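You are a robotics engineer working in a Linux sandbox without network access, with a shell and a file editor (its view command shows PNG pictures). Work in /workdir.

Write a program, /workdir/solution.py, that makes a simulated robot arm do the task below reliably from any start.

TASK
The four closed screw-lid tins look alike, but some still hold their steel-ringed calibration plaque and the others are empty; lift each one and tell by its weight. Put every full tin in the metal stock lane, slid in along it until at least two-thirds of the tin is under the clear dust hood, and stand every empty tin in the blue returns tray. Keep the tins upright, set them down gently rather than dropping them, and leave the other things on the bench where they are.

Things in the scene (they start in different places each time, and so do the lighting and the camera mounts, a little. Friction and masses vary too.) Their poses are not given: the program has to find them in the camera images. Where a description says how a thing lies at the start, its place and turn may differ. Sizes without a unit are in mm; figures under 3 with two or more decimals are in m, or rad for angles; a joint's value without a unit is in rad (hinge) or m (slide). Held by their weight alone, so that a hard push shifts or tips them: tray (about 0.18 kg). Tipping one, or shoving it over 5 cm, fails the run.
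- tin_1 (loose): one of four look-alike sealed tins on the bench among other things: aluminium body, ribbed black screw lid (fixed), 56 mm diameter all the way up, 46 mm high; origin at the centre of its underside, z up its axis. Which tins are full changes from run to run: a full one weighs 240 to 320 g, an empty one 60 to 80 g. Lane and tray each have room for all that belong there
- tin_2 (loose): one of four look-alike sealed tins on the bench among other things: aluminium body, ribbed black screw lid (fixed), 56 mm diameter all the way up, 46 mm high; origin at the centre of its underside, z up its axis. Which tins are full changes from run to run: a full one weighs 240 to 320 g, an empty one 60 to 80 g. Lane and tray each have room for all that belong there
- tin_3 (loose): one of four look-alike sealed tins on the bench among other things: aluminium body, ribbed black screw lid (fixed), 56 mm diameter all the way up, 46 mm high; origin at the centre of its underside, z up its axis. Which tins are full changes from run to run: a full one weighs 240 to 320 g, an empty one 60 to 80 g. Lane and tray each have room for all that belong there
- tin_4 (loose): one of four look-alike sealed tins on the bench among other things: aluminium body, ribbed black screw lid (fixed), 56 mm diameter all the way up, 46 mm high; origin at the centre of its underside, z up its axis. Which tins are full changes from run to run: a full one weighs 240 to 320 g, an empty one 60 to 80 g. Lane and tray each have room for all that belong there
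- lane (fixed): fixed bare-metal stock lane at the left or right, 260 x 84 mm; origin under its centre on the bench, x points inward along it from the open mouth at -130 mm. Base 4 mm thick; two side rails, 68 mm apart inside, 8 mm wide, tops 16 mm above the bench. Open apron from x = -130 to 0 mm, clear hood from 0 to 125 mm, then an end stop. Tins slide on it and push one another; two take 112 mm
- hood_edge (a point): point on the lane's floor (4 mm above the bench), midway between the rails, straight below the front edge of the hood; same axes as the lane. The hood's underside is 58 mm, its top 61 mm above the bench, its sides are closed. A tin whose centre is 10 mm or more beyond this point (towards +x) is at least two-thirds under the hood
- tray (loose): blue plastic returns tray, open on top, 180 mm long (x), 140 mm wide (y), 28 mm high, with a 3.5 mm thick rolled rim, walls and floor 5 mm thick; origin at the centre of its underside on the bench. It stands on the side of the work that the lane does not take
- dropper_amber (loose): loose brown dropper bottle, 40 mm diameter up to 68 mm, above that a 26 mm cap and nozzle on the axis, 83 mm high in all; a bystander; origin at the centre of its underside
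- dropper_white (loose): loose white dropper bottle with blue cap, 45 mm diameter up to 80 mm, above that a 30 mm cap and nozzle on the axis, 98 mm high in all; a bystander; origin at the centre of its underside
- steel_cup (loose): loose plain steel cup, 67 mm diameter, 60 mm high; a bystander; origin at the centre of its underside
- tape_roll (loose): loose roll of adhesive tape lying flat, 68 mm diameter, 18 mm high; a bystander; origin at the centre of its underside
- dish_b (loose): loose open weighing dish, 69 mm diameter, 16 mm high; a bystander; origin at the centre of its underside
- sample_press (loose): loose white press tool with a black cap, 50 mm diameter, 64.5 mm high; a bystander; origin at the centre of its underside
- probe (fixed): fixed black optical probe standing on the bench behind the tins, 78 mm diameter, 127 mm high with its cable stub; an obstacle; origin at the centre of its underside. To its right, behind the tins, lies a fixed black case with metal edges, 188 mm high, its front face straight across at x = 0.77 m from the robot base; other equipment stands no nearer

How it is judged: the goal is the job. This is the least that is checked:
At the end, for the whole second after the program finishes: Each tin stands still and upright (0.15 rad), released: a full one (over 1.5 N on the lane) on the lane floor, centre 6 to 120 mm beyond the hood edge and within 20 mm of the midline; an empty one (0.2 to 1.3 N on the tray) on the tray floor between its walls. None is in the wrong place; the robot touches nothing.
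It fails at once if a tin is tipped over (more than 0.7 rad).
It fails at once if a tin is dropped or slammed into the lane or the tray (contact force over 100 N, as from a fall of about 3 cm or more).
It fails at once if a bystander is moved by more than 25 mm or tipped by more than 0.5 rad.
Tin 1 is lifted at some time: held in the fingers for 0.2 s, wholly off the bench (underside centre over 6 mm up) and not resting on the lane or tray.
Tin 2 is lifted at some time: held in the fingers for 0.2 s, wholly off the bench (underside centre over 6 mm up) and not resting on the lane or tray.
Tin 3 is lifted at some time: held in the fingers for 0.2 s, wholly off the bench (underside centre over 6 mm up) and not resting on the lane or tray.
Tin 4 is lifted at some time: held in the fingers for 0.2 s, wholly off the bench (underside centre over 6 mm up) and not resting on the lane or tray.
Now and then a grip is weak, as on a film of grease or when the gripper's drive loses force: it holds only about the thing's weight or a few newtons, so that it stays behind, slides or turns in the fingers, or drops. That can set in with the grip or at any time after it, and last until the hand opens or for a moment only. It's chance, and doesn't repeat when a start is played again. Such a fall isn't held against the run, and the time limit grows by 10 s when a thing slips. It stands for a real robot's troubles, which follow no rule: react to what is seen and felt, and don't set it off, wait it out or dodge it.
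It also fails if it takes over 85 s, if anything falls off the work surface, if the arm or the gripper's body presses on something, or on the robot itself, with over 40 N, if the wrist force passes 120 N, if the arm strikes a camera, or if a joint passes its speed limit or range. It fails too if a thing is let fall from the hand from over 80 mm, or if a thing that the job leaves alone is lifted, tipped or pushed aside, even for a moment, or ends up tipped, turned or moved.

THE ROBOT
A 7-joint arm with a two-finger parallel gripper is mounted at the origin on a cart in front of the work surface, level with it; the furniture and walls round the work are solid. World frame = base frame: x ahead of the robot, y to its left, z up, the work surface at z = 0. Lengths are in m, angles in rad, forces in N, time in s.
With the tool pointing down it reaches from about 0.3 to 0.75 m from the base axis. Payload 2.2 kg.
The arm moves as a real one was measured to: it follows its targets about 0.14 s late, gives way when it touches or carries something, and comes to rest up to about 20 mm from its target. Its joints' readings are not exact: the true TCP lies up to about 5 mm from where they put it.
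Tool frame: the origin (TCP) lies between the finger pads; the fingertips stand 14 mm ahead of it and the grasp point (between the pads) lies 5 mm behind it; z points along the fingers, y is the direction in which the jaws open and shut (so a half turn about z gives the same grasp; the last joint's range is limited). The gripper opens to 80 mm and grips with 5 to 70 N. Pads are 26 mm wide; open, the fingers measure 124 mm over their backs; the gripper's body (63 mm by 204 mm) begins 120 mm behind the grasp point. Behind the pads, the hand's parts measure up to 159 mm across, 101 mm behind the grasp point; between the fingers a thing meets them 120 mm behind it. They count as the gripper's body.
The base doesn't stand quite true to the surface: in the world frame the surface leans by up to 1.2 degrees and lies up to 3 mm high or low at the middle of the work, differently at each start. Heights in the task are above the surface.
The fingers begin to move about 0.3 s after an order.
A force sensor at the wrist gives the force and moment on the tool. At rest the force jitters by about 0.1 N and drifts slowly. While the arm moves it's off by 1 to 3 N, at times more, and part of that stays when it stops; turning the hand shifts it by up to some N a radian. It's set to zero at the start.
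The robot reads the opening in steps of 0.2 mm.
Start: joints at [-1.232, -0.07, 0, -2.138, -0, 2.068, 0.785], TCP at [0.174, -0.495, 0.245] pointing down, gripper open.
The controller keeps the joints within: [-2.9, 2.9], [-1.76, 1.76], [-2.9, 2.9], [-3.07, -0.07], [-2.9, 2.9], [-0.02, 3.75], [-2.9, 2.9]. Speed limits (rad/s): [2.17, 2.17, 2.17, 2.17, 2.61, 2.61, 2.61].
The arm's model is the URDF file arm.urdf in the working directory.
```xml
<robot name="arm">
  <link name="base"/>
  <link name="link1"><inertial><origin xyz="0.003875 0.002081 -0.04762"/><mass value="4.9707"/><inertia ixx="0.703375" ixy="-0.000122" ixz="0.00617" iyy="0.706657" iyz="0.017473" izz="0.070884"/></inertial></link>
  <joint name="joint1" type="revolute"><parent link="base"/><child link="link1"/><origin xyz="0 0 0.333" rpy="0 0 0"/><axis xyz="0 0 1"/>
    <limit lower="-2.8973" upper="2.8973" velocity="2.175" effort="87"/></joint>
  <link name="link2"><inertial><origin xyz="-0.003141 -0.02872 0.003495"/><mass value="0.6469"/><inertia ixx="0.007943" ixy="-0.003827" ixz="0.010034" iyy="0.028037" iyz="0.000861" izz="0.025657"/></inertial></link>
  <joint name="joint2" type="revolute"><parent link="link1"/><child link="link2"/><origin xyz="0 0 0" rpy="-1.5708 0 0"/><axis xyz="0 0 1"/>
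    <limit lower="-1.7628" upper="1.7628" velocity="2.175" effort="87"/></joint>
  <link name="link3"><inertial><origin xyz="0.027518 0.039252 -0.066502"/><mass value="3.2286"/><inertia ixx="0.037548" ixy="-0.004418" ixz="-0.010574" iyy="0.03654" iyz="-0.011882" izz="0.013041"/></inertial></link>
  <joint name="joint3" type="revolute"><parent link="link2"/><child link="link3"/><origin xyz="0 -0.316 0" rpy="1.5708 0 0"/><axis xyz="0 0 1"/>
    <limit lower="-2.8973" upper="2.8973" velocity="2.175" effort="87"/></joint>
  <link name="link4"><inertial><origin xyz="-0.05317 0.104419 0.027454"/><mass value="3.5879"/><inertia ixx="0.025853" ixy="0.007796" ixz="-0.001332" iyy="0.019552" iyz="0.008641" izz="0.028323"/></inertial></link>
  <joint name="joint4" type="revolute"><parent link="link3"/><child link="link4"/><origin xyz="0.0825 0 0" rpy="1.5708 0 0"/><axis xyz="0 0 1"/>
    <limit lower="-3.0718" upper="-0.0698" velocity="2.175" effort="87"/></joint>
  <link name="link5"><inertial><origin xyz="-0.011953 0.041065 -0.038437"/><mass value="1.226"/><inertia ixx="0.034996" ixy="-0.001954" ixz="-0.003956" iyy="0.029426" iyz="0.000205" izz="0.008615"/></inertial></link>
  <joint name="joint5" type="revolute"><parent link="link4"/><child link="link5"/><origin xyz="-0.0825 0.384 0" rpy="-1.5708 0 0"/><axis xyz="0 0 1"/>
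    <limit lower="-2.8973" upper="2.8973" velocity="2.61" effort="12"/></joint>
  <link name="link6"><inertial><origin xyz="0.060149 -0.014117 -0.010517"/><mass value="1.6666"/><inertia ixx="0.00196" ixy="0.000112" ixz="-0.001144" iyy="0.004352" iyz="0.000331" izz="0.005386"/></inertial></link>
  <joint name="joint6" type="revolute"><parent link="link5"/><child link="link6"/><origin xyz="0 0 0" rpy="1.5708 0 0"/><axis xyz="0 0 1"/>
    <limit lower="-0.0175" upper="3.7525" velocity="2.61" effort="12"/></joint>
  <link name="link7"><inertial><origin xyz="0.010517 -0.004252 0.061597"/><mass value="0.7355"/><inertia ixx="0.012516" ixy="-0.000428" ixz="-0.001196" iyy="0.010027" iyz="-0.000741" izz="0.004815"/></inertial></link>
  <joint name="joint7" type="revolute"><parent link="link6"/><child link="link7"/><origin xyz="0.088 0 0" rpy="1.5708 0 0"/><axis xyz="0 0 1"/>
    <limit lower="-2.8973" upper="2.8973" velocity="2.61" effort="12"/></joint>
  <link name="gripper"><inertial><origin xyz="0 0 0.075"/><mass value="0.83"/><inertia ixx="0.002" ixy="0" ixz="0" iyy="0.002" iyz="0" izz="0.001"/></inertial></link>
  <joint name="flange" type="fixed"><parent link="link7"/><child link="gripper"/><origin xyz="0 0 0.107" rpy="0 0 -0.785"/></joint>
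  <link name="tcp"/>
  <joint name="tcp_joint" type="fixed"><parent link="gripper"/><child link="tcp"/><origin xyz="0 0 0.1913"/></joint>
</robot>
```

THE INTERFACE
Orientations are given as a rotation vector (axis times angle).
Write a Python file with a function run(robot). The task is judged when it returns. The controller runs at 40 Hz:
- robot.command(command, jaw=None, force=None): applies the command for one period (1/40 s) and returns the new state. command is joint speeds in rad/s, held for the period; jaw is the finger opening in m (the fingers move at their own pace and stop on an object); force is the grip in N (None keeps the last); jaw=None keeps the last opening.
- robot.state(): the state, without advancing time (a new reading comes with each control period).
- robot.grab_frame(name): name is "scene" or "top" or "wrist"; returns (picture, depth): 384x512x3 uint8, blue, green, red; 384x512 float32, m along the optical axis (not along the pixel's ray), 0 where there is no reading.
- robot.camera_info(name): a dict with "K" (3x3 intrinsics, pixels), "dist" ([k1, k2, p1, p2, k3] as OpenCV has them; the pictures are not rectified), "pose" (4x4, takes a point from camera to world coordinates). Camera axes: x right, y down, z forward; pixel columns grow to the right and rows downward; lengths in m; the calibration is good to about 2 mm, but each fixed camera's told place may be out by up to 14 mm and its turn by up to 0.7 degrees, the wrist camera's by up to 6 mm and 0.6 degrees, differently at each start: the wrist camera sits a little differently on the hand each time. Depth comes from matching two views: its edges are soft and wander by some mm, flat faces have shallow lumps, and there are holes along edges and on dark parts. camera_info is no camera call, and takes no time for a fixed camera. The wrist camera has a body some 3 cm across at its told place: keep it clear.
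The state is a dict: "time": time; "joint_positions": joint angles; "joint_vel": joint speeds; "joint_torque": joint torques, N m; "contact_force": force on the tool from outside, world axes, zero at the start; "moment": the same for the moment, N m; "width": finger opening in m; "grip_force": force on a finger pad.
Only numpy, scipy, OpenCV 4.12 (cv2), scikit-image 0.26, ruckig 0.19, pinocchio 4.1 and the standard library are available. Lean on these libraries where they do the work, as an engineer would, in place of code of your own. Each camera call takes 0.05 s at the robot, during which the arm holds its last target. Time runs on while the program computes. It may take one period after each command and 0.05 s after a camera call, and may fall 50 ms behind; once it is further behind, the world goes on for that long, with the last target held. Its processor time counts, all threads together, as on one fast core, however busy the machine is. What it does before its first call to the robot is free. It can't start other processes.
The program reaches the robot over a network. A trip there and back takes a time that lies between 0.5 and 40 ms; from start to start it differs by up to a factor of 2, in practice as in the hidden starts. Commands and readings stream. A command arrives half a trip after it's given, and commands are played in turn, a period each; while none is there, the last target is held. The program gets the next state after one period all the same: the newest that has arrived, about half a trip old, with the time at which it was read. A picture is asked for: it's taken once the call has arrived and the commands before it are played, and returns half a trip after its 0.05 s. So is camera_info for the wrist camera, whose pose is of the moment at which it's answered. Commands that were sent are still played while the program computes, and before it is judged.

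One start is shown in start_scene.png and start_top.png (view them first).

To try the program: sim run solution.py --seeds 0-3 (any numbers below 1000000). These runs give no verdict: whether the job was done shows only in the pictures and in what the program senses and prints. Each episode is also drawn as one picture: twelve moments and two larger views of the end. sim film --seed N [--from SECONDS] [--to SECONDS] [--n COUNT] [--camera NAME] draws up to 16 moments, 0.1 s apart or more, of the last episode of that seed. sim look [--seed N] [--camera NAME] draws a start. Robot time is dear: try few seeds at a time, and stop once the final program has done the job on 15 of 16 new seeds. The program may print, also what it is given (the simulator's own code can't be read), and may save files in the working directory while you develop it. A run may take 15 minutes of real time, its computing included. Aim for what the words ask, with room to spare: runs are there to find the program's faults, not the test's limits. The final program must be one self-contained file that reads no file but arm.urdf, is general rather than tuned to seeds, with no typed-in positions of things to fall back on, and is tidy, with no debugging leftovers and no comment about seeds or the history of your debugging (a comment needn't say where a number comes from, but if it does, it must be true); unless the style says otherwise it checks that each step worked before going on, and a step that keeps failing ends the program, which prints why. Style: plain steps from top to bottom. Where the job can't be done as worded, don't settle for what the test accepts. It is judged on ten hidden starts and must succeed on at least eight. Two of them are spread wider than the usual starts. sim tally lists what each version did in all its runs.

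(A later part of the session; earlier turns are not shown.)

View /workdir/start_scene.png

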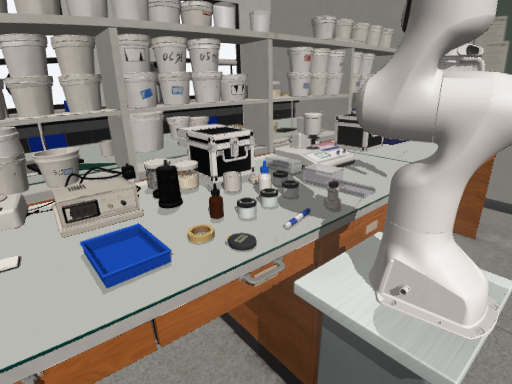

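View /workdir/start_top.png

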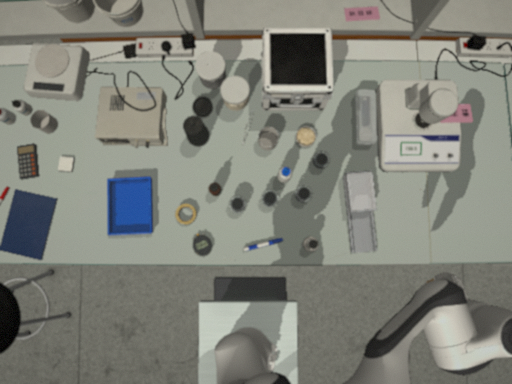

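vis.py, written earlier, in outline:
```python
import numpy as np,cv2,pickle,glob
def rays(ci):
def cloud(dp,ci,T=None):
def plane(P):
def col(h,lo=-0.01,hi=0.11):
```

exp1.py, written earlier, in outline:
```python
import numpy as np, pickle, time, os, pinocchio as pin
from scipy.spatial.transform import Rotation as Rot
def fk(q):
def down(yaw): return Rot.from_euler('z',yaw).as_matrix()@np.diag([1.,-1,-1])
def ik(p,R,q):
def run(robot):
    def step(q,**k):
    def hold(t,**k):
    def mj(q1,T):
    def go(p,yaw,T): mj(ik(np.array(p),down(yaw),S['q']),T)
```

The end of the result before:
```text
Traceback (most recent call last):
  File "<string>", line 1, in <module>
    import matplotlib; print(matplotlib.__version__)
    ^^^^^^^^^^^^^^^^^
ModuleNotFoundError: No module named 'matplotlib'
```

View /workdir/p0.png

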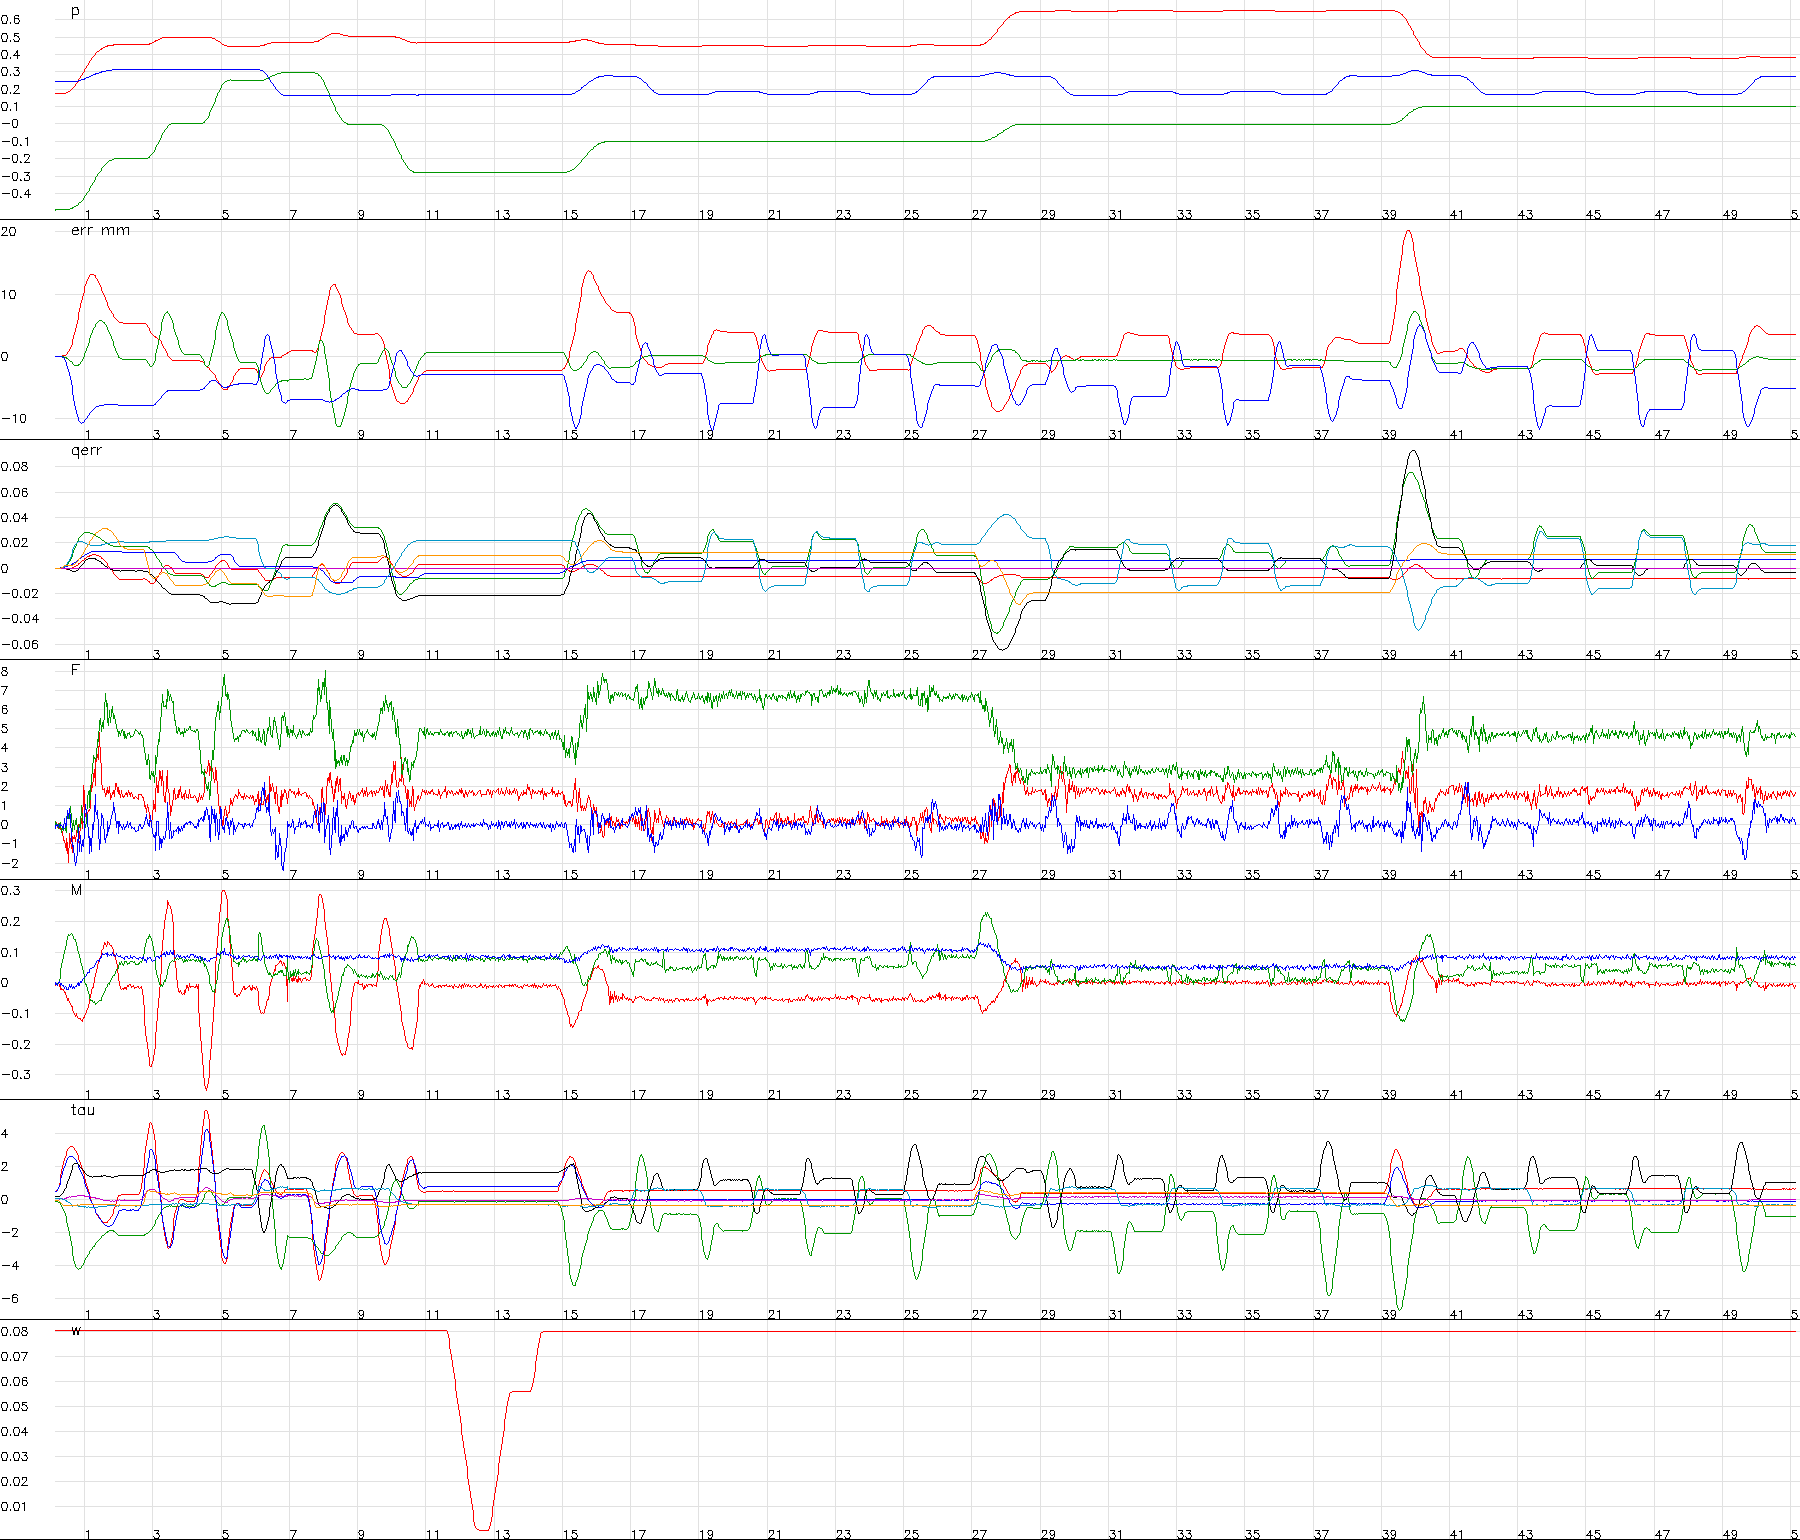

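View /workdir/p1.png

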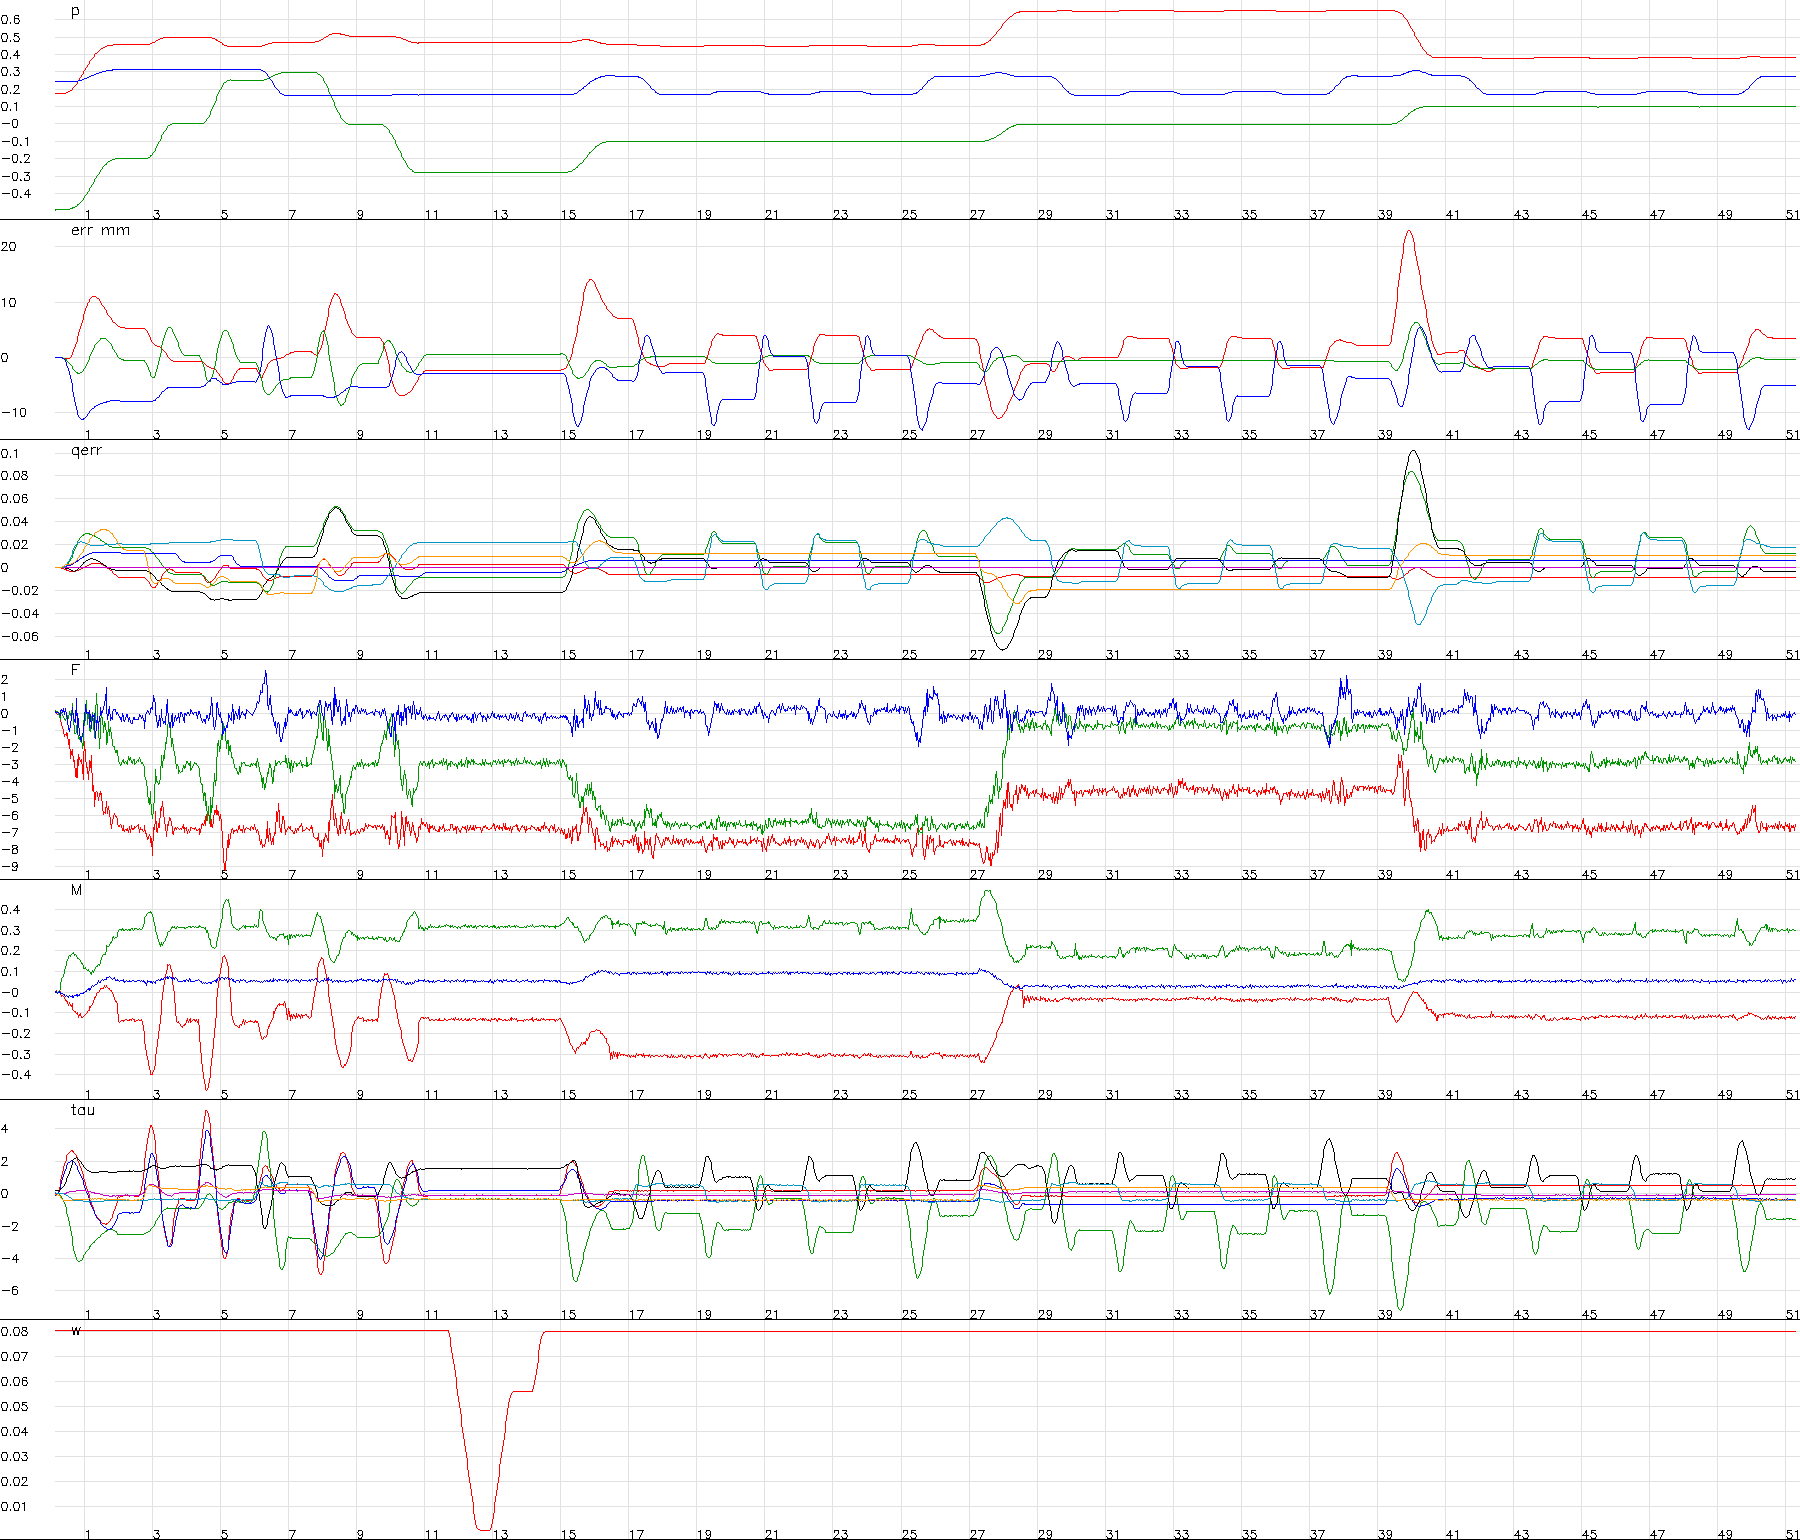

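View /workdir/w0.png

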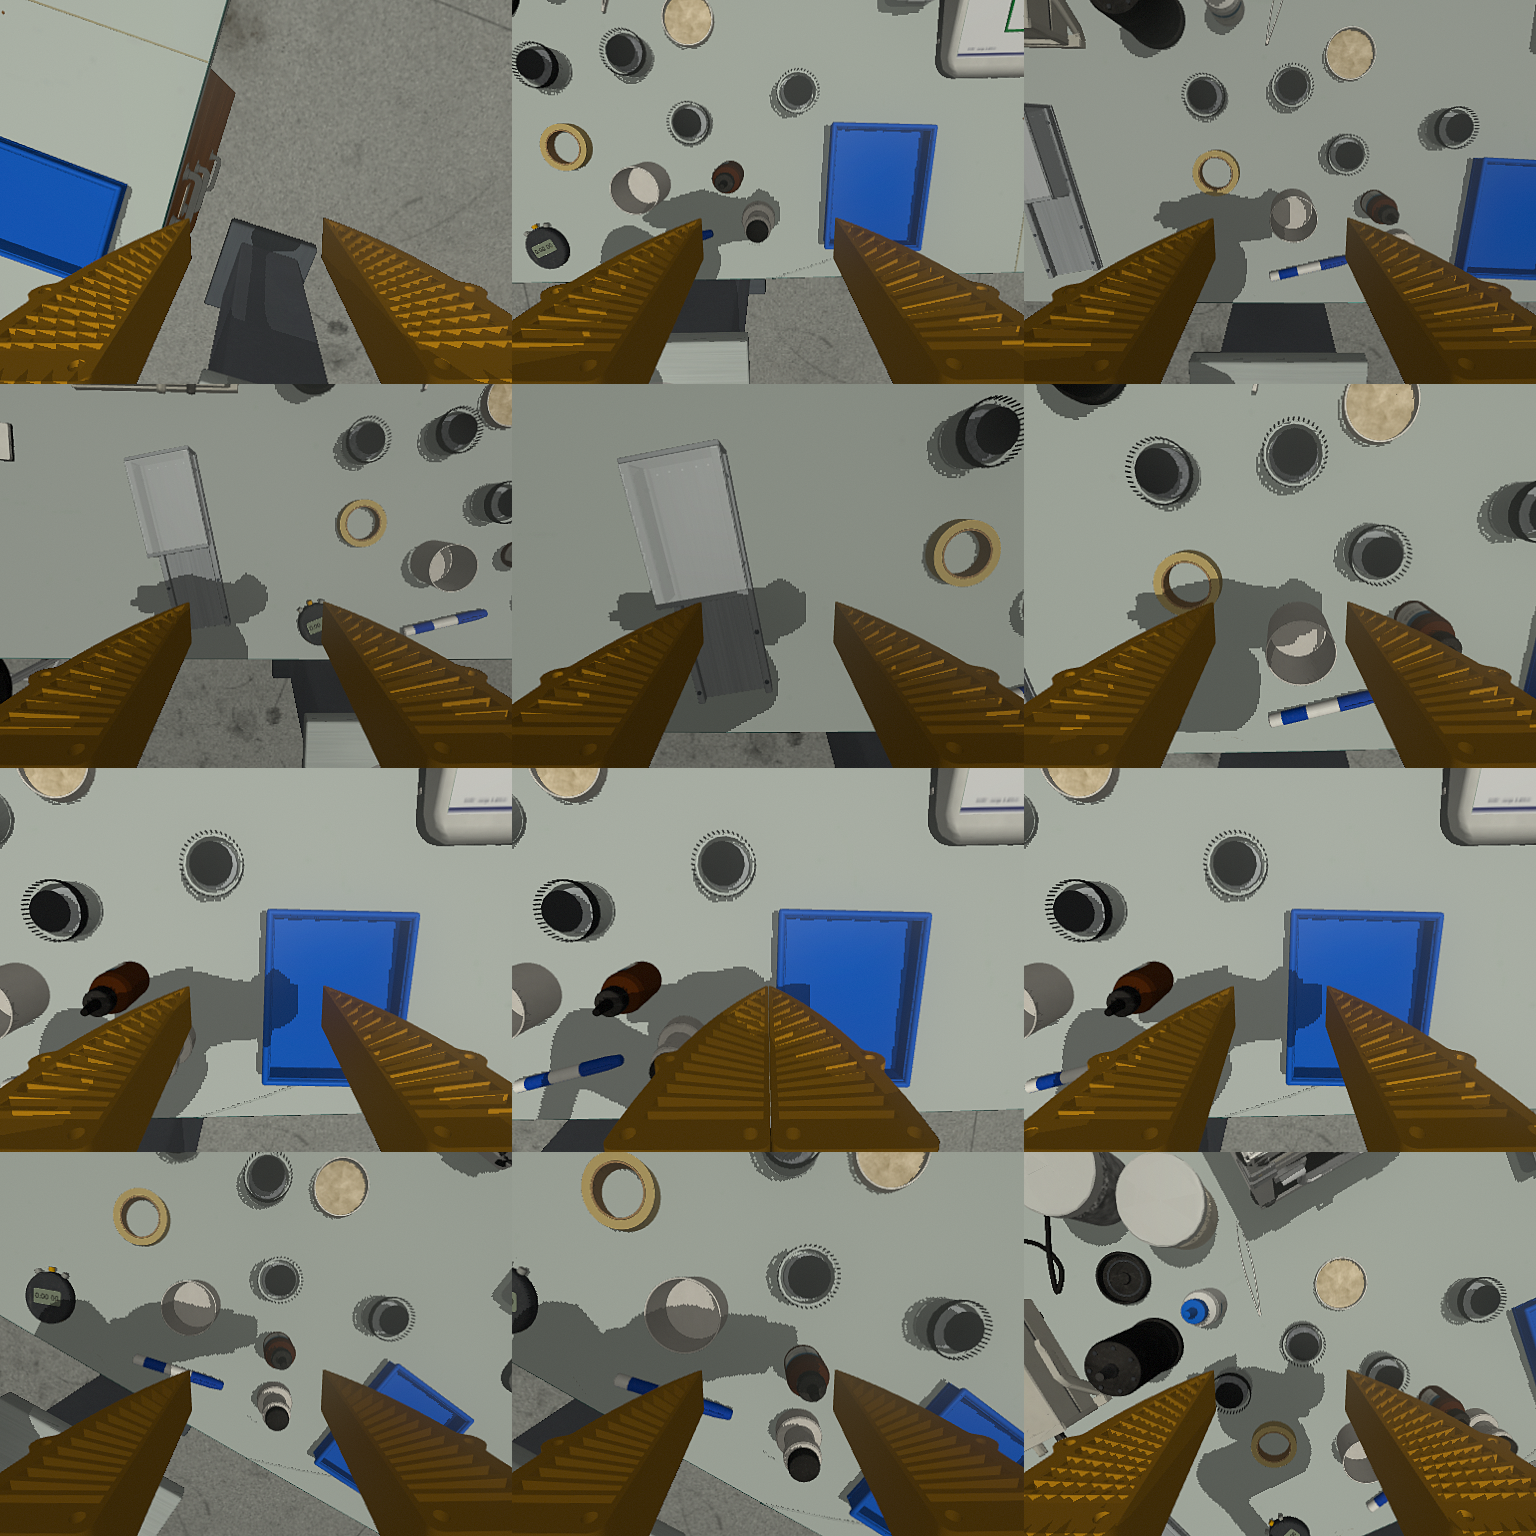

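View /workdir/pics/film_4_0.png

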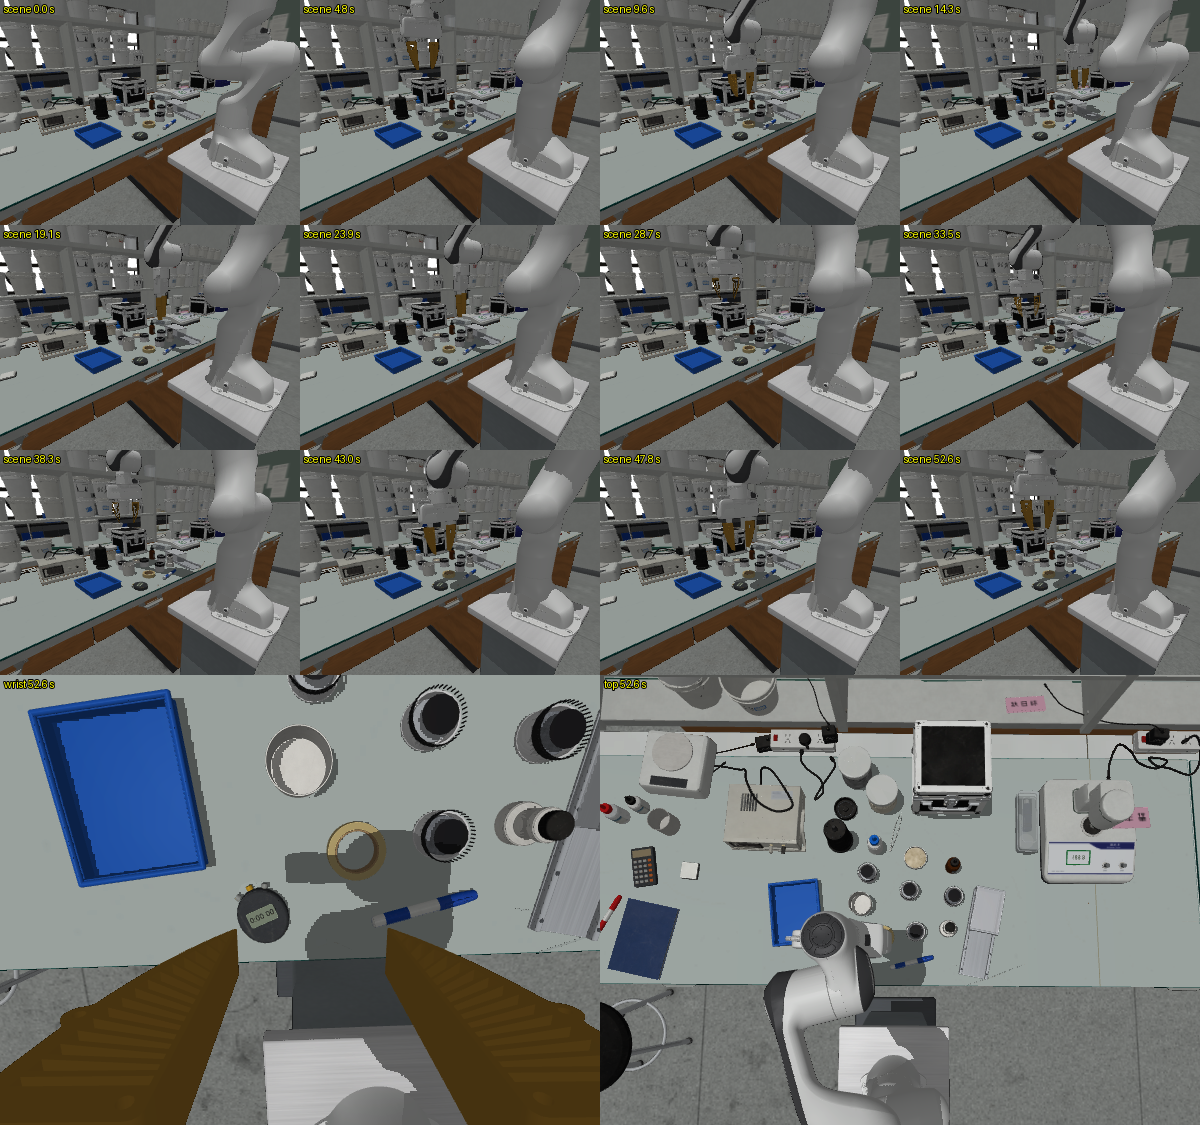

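```bash
cd /workdir; python3 -c "
from vis import *
from exp1 import *
np.set_printoptions(precision=4,suppress=True)
for i,f in enumerate(sorted(glob.glob('data/e1*'))):
    L,P=pickle.load(open(f,'rb'))
    R=[]
    for k,(n,(im,dp),ci,s) in enumerate(P):
        if n!='wrist':continue
        X=np.linalg.inv(fk(s['joint_positions']))@ci['pose']
        if k<3:print(X)
        Q=cloud(dp,ci);m=(dp>0.2)&(Q[...,0]>0.3)&(Q[...,0]<0.8)
        c,sd=plane(Q[m]);print(k,c,sd,c@[.5,0,1])
        h=Q[...,2]-Q[...,0]*c[0]-Q[...,1]*c[1]-c[2]
        kk=col(h);kk[dp==0]=0
        if k in(2,3,4,5,6,7):R.append(kk)
    cv2.imwrite('d%d.png'%i,np.vstack([np.hstack(R[:3]),np.hstack(R[3:])]))
    n,(im,dp),ci,s=P[6];Q=cloud(dp,ci);kk=col(Q[...,2]);kk[dp==0]=0
    if i==0:cv2.imwrite('z.png',cv2.resize(np.vstack([im[20:220,80:420],kk[20:220,80:420]]),None,fx=4,fy=4,interpolation=cv2.INTER_NEAREST))
    # finger shape
    for k in (7,8):
      n,(im,dp),ci,s=P[k]
      X=np.linalg.inv(fk(s['joint_positions']))@ci['pose']
      Q=cloud(dp,ci,X);m=(dp>0)&(dp<0.23);Q=Q[m]*1000
      print('w',s['width'])
      for z in range(15,-125,-10):
        for sg in (1,-1):
          q=Q[(abs(Q[:,2]-z)<2)&(Q[:,1]*sg>0)]
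          if len(q)>3:print(z,len(q),np.percentile(q[:,0],[2,50,98]).round(1),np.percentile(q[:,1],[1,99]).round(1),end=' | ')
        print()
"
```

View /workdir/d0.png

View /workdir/z.png

```text
[[-0.0001 -0.9717 -0.2362  0.0694]
 [ 1.     -0.     -0.0004 -0.0044]
 [ 0.0003 -0.2362  0.9717 -0.1712]
 [ 0.      0.      0.      1.    ]]
1 [-0.014   0.0112  0.0176] 0.0015767420382363216 0.01066335200655126
[[-0.0001 -0.9717 -0.2362  0.0694]
 [ 1.     -0.     -0.0004 -0.0044]
 [ 0.0003 -0.2362  0.9717 -0.1712]
 [ 0.      0.      0.      1.    ]]
2 [-0.0161 -0.0033  0.0108] 0.0012127017475289908 0.002690064676488609
3 [-0.0173 -0.0021  0.012 ] 0.0013775357443155738 0.0033478820564972287
4 [-0.0137  0.0019  0.0093] 0.001091602335189503 0.002428868292954003
5 [-0.0153  0.0029  0.0096] 0.0010196740041926201 0.001939576689774623
6 [-0.0141 -0.0006  0.0098] 0.0008693877478842377 0.002788333366565721
7 [-0.0185 -0.004   0.0117] 0.001315336557554961 0.002457983713393456
8 [-0.0175 -0.0039  0.0112] 0.0012448367000242279 0.0024094306108058128
9 [-0.0173 -0.0038  0.0111] 0.0012017952270199916 0.002412803716488882
10 [-0.016  -0.0039  0.0105] 0.0010029244804356826 0.002531118594602354
11 [-0.0161 -0.0037  0.0105] 0.0009413025825162809 0.0024474558853891677
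12 [-0.0115 -0.0002  0.0086] 0.0009729330807969845 0.0028728881894961545
13 [-0.0114  0.0001  0.0084] 0.0008650379954868696 0.0026899414361939893
14 [-0.0151  0.0017  0.0102] 0.00120395029789282 0.0026713402099876734
15 [-0.0163  0.003   0.0104] 0.0011933448181860862 0.0023074070496315238
w 0.080472
15 20 [-38.5  -4.    8.3] [37.5 80.3] | 15 18 [-30.1   2.9   8.6] [-124.8  -44.9] | 
5 86 [-18.9   3.9  11. ] [36.2 86.9] | 5 72 [-37.5   3.8  10.2] [-84.  -43.1] | 
-5 148 [-16.5   7.5  10.5] [36.1 78.4] | -5 159 [-14.    6.2  10.3] [-79.8 -42.8] | 
-15 180 [-16.6   7.   10.7] [36.  80.3] | -15 173 [-16.3   6.1  10.3] [-95.  -43.3] | 
-25 256 [-14.8   7.5  10.4] [35.9 67.1] | -25 252 [-21.3   7.2  10.4] [-83.4 -43.1] | 
-35 319 [-14.1   8.3  10.6] [36.  66.9] | -35 349 [-17.4   7.8  10.3] [-87.6 -42.9] | 
-45 423 [-13.4   8.8  10.9] [36.1 84.3] | -45 409 [-17.    8.4  10.8] [-92.8 -42.9] | 
-55 569 [-14.6   9.   11.1] [36.5 85.7] | -55 575 [-14.5   8.9  10.6] [-84.9 -43. ] | 
-65 757 [-13.    9.4  11. ] [36.1 74.1] | -65 717 [-13.6   9.   10.4] [-85.2 -42.9] | 
-75 1042 [-12.9   9.5  10.9] [36.  73.6] | -75 982 [-12.1   9.2  10.6] [-82.4 -42.8] | 
-85 1352 [-11.4   9.7  11.1] [36.1 72.7] | -85 1311 [-11.8   9.4  10.8] [-80.4 -42.6] | 
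-95 1230 [-4.1  9.7 11.1] [36.1 66.2] | -95 1186 [-4.2  9.5 10.9] [-75.4 -42.5] | 
-105 1287 [ 5.2 10.4 11.6] [36.  59.2] | -105 1352 [ 5.1 10.1 11.1] [-67.7 -42.8] | 

w 0.000504
15 9 [-63.8   5.1   7.6] [ 0.7 87.6] | 15 16 [-10.8   4.7   8.2] [-37.4  -1.3] | 
5 17 [-6.4  8.7  9.9] [ 0.4 29.2] | 5 66 [-2.5  8.6  9.9] [-23.9  -0.1] | 
-5 67 [ 4.4  8.8 10.5] [ 0.2 26.5] | -5 83 [-10.1   9.3  10.7] [-53.7  -0.4] | 
-15 69 [-13.    9.3  10.4] [ 0.8 45.9] | -15 86 [-1.8  9.2 10.9] [-40.3  -0.5] | 
-25 129 [-15.4   9.5  10.8] [ 0.9 62.5] | -25 156 [ 0.4  9.3 10.6] [-46.8  -0.6] | 
-35 181 [-5.3  9.3 10.7] [ 0.7 51.4] | -35 218 [ 3.7  9.4 10.8] [-72.9  -0.7] | 
-45 245 [ 1.6  9.8 10.8] [ 0.4 39.3] | -45 300 [-5.9  9.8 10.9] [-33.9  -0.4] | 
-55 379 [ 7.6  9.8 11. ] [ 0.2 33. ] | -55 403 [ 4.9  9.8 11. ] [-41.5  -0.3] | 
-65 486 [ 7.8  9.9 11.1] [ 0.1 40.1] | -65 577 [ 2.8  9.8 10.9] [-46.5  -0.5] | 
-75 687 [ 8.2  9.9 11.1] [ 0.2 36.1] | -75 780 [ 7.2 10.  10.9] [-42.3  -0.6] | 
-85 927 [ 7.9 10.  11.1] [ 0.3 35.1] | -85 1158 [ 5.2  9.9 11. ] [-42.7  -0.6] | 
-95 1076 [ 8.  10.1 11.1] [ 0.3 35.4] | -95 1207 [ 6.8 10.  11.1] [-44.2  -0.3] | 
-105 1828 [ 8.2 10.4 11.5] [ 0.4 36.5] | -105 2080 [ 7.9 10.2 11.3] [-42.5  -0.4] | 

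[[-0.0001 -0.9717 -0.2362  0.0694]
 [ 1.     -0.     -0.0004 -0.0044]
 [ 0.0003 -0.2362  0.9717 -0.1712]
 [ 0.      0.      0.      1.    ]]
1 [0.0065 0.0117 0.0062] 0.0010169496898456412 0.00947714245430756
[[-0.0001 -0.9717 -0.2362  0.0694]
 [ 1.     -0.     -0.0004 -0.0044]
 [ 0.0003 -0.2362  0.9717 -0.1712]
 [ 0.      0.      0.      1.    ]]
2 [0.0008 0.0156 0.0075] 0.0011162171138341301 0.007897500643913858
3 [0.0015 0.019  0.0065] 0.0014386495486341608 0.00720798003921958
4 [0.0032 0.0202 0.0033] 0.0012094315257057783 0.004889494941813782
5 [0.0008 0.0199 0.0045] 0.0015130551482219596 0.00486483434461714
6 [0.0014 0.0189 0.0061] 0.0011122580788621003 0.006848208231514083
7 [-0.0017  0.0157  0.0092] 0.0010695324504448856 0.008299332870173329
8 [0.0011 0.0152 0.0075] 0.000827488823544067 0.007994240728327223
9 [-0.0006  0.0155  0.0085] 0.0009848784772300077 0.008170106292124814
10 [-0.0035  0.0138  0.0088] 0.0011543330467631437 0.007031043799026175
11 [-0.0046  0.0127  0.009 ] 0.0011141523521322595 0.006720406919928723
12 [0.0063 0.0169 0.0033] 0.0011239603795525823 0.006471633601643375
13 [0.0075 0.0175 0.0024] 0.0008993966952509873 0.00615694170052263
14 [0.0061 0.0213 0.0036] 0.0017275821946265194 0.006648127312366751
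15 [0.0106 0.0267 0.0012] 0.0016929717112238382 0.006533876763970535
w 0.080472
15 18 [-35.4  -4.1   6.7] [ 43.3 117.2] | 15 13 [-31.3   3.8   8.3] [-57.5 -39.1] | 
5 98 [-30.6   2.    9.7] [ 41.8 135.4] | 5 58 [-30.1   4.7  10. ] [-72.4 -37.6] | 
-5 191 [-26.7   5.6  10. ] [41.5 87.2] | -5 138 [-23.4   7.1   9.4] [-53.3 -37. ] | 
-15 211 [-16.8   5.7  10.2] [41.7 78.5] | -15 173 [-19.7   6.8   9.4] [-58.8 -36.9] | 
-25 263 [-15.6   5.9   9.8] [41.9 85.2] | -25 205 [-19.6   7.1   9.6] [-75.9 -37.2] | 
-35 356 [-14.7   7.    9.8] [41.9 85.5] | -35 296 [-18.7   7.3   9.5] [-71.8 -37.3] | 
-45 429 [-16.8   7.3  10. ] [42.  79.2] | -45 355 [-22.    7.9   9.8] [-75.9 -37.1] | 
-55 613 [-14.1   8.2  10. ] [42.4 87.5] | -55 525 [-15.2   8.2   9.7] [-85.8 -37. ] | 
-65 770 [-15.2   8.2  10. ] [42.1 80.8] | -65 676 [-14.5   8.4   9.9] [-76.  -36.9] | 
-75 1084 [-13.6   8.5  10.2] [42.2 79.4] | -75 996 [-13.2   8.5   9.8] [-76.7 -36.8] | 
-85 1312 [-12.7   8.6  10.3] [42.3 74.9] | -85 1192 [-12.1   8.5  10. ] [-74.9 -36.5] | 
-95 1070 [-4.1  8.7 10.4] [42.4 66.3] | -95 1432 [-3.5  8.6  9.9] [-74.1 -36.6] | 
-105 1011 [ 4.5  9.5 10.7] [42.4 59.5] | -105 1681 [ 6.   9.3 10.3] [-67.7 -36.7] | 

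w 0.000504
15 9 [-53.7   3.9   7.8] [ 4.5 90.8] | 
5 49 [-11.    9.    9.7] [ 0.4 41.4] | 5 32 [-31.6   8.5   9.4] [-60.2  -0.1] | 
-5 79 [ 5.8  8.6 10.1] [ 0.6 20.9] | -5 66 [0.9 8.7 9.7] [-27.1  -0.9] | 
-15 99 [ 5.6  9.1 10.1] [ 0.5 31.1] | -15 87 [3.8 8.2 9.5] [-26.9  -0.5] | 
-25 157 [ 0.3  8.8 10. ] [ 0.2 39.3] | -25 104 [-6.6  8.4  9.6] [-46.1  -0.3] | 
-35 229 [ 2.7  8.9 10.2] [ 0.5 39.9] | -35 169 [5.4 8.6 9.9] [-28.7  -0.1] | 
-45 295 [ 1.1  8.9 10. ] [ 0.1 47.9] | -45 250 [-12.8   8.8   9.7] [-46.6  -0.8] | 
-55 432 [ 6.2  9.  10.1] [ 0.1 42.7] | -55 348 [ 4.4  9.  10. ] [-40.8  -0.3] | 
-65 550 [ 7.5  9.1 10.2] [ 0.6 44.6] | -65 456 [ 6.9  8.9 10. ] [-39.4  -0.6] | 
-75 862 [ 7.4  9.2 10.2] [ 0.4 41.3] | -75 792 [ 7.   9.  10.1] [-36.1  -0.6] | 
-85 1045 [ 7.   9.1 10.1] [ 0.4 41.4] | -85 911 [ 6.7  9.  10.1] [-36.3  -0.3] | 
-95 1173 [ 7.4  9.1 10.4] [ 0.2 43. ] | -95 978 [ 7.2  8.9 10.1] [-36.4  -0.4] | 
-105 2140 [ 7.4  9.5 10.5] [ 0.4 42.2] | -105 1876 [ 7.   9.4 10.4] [-36.   -0.3] |
```

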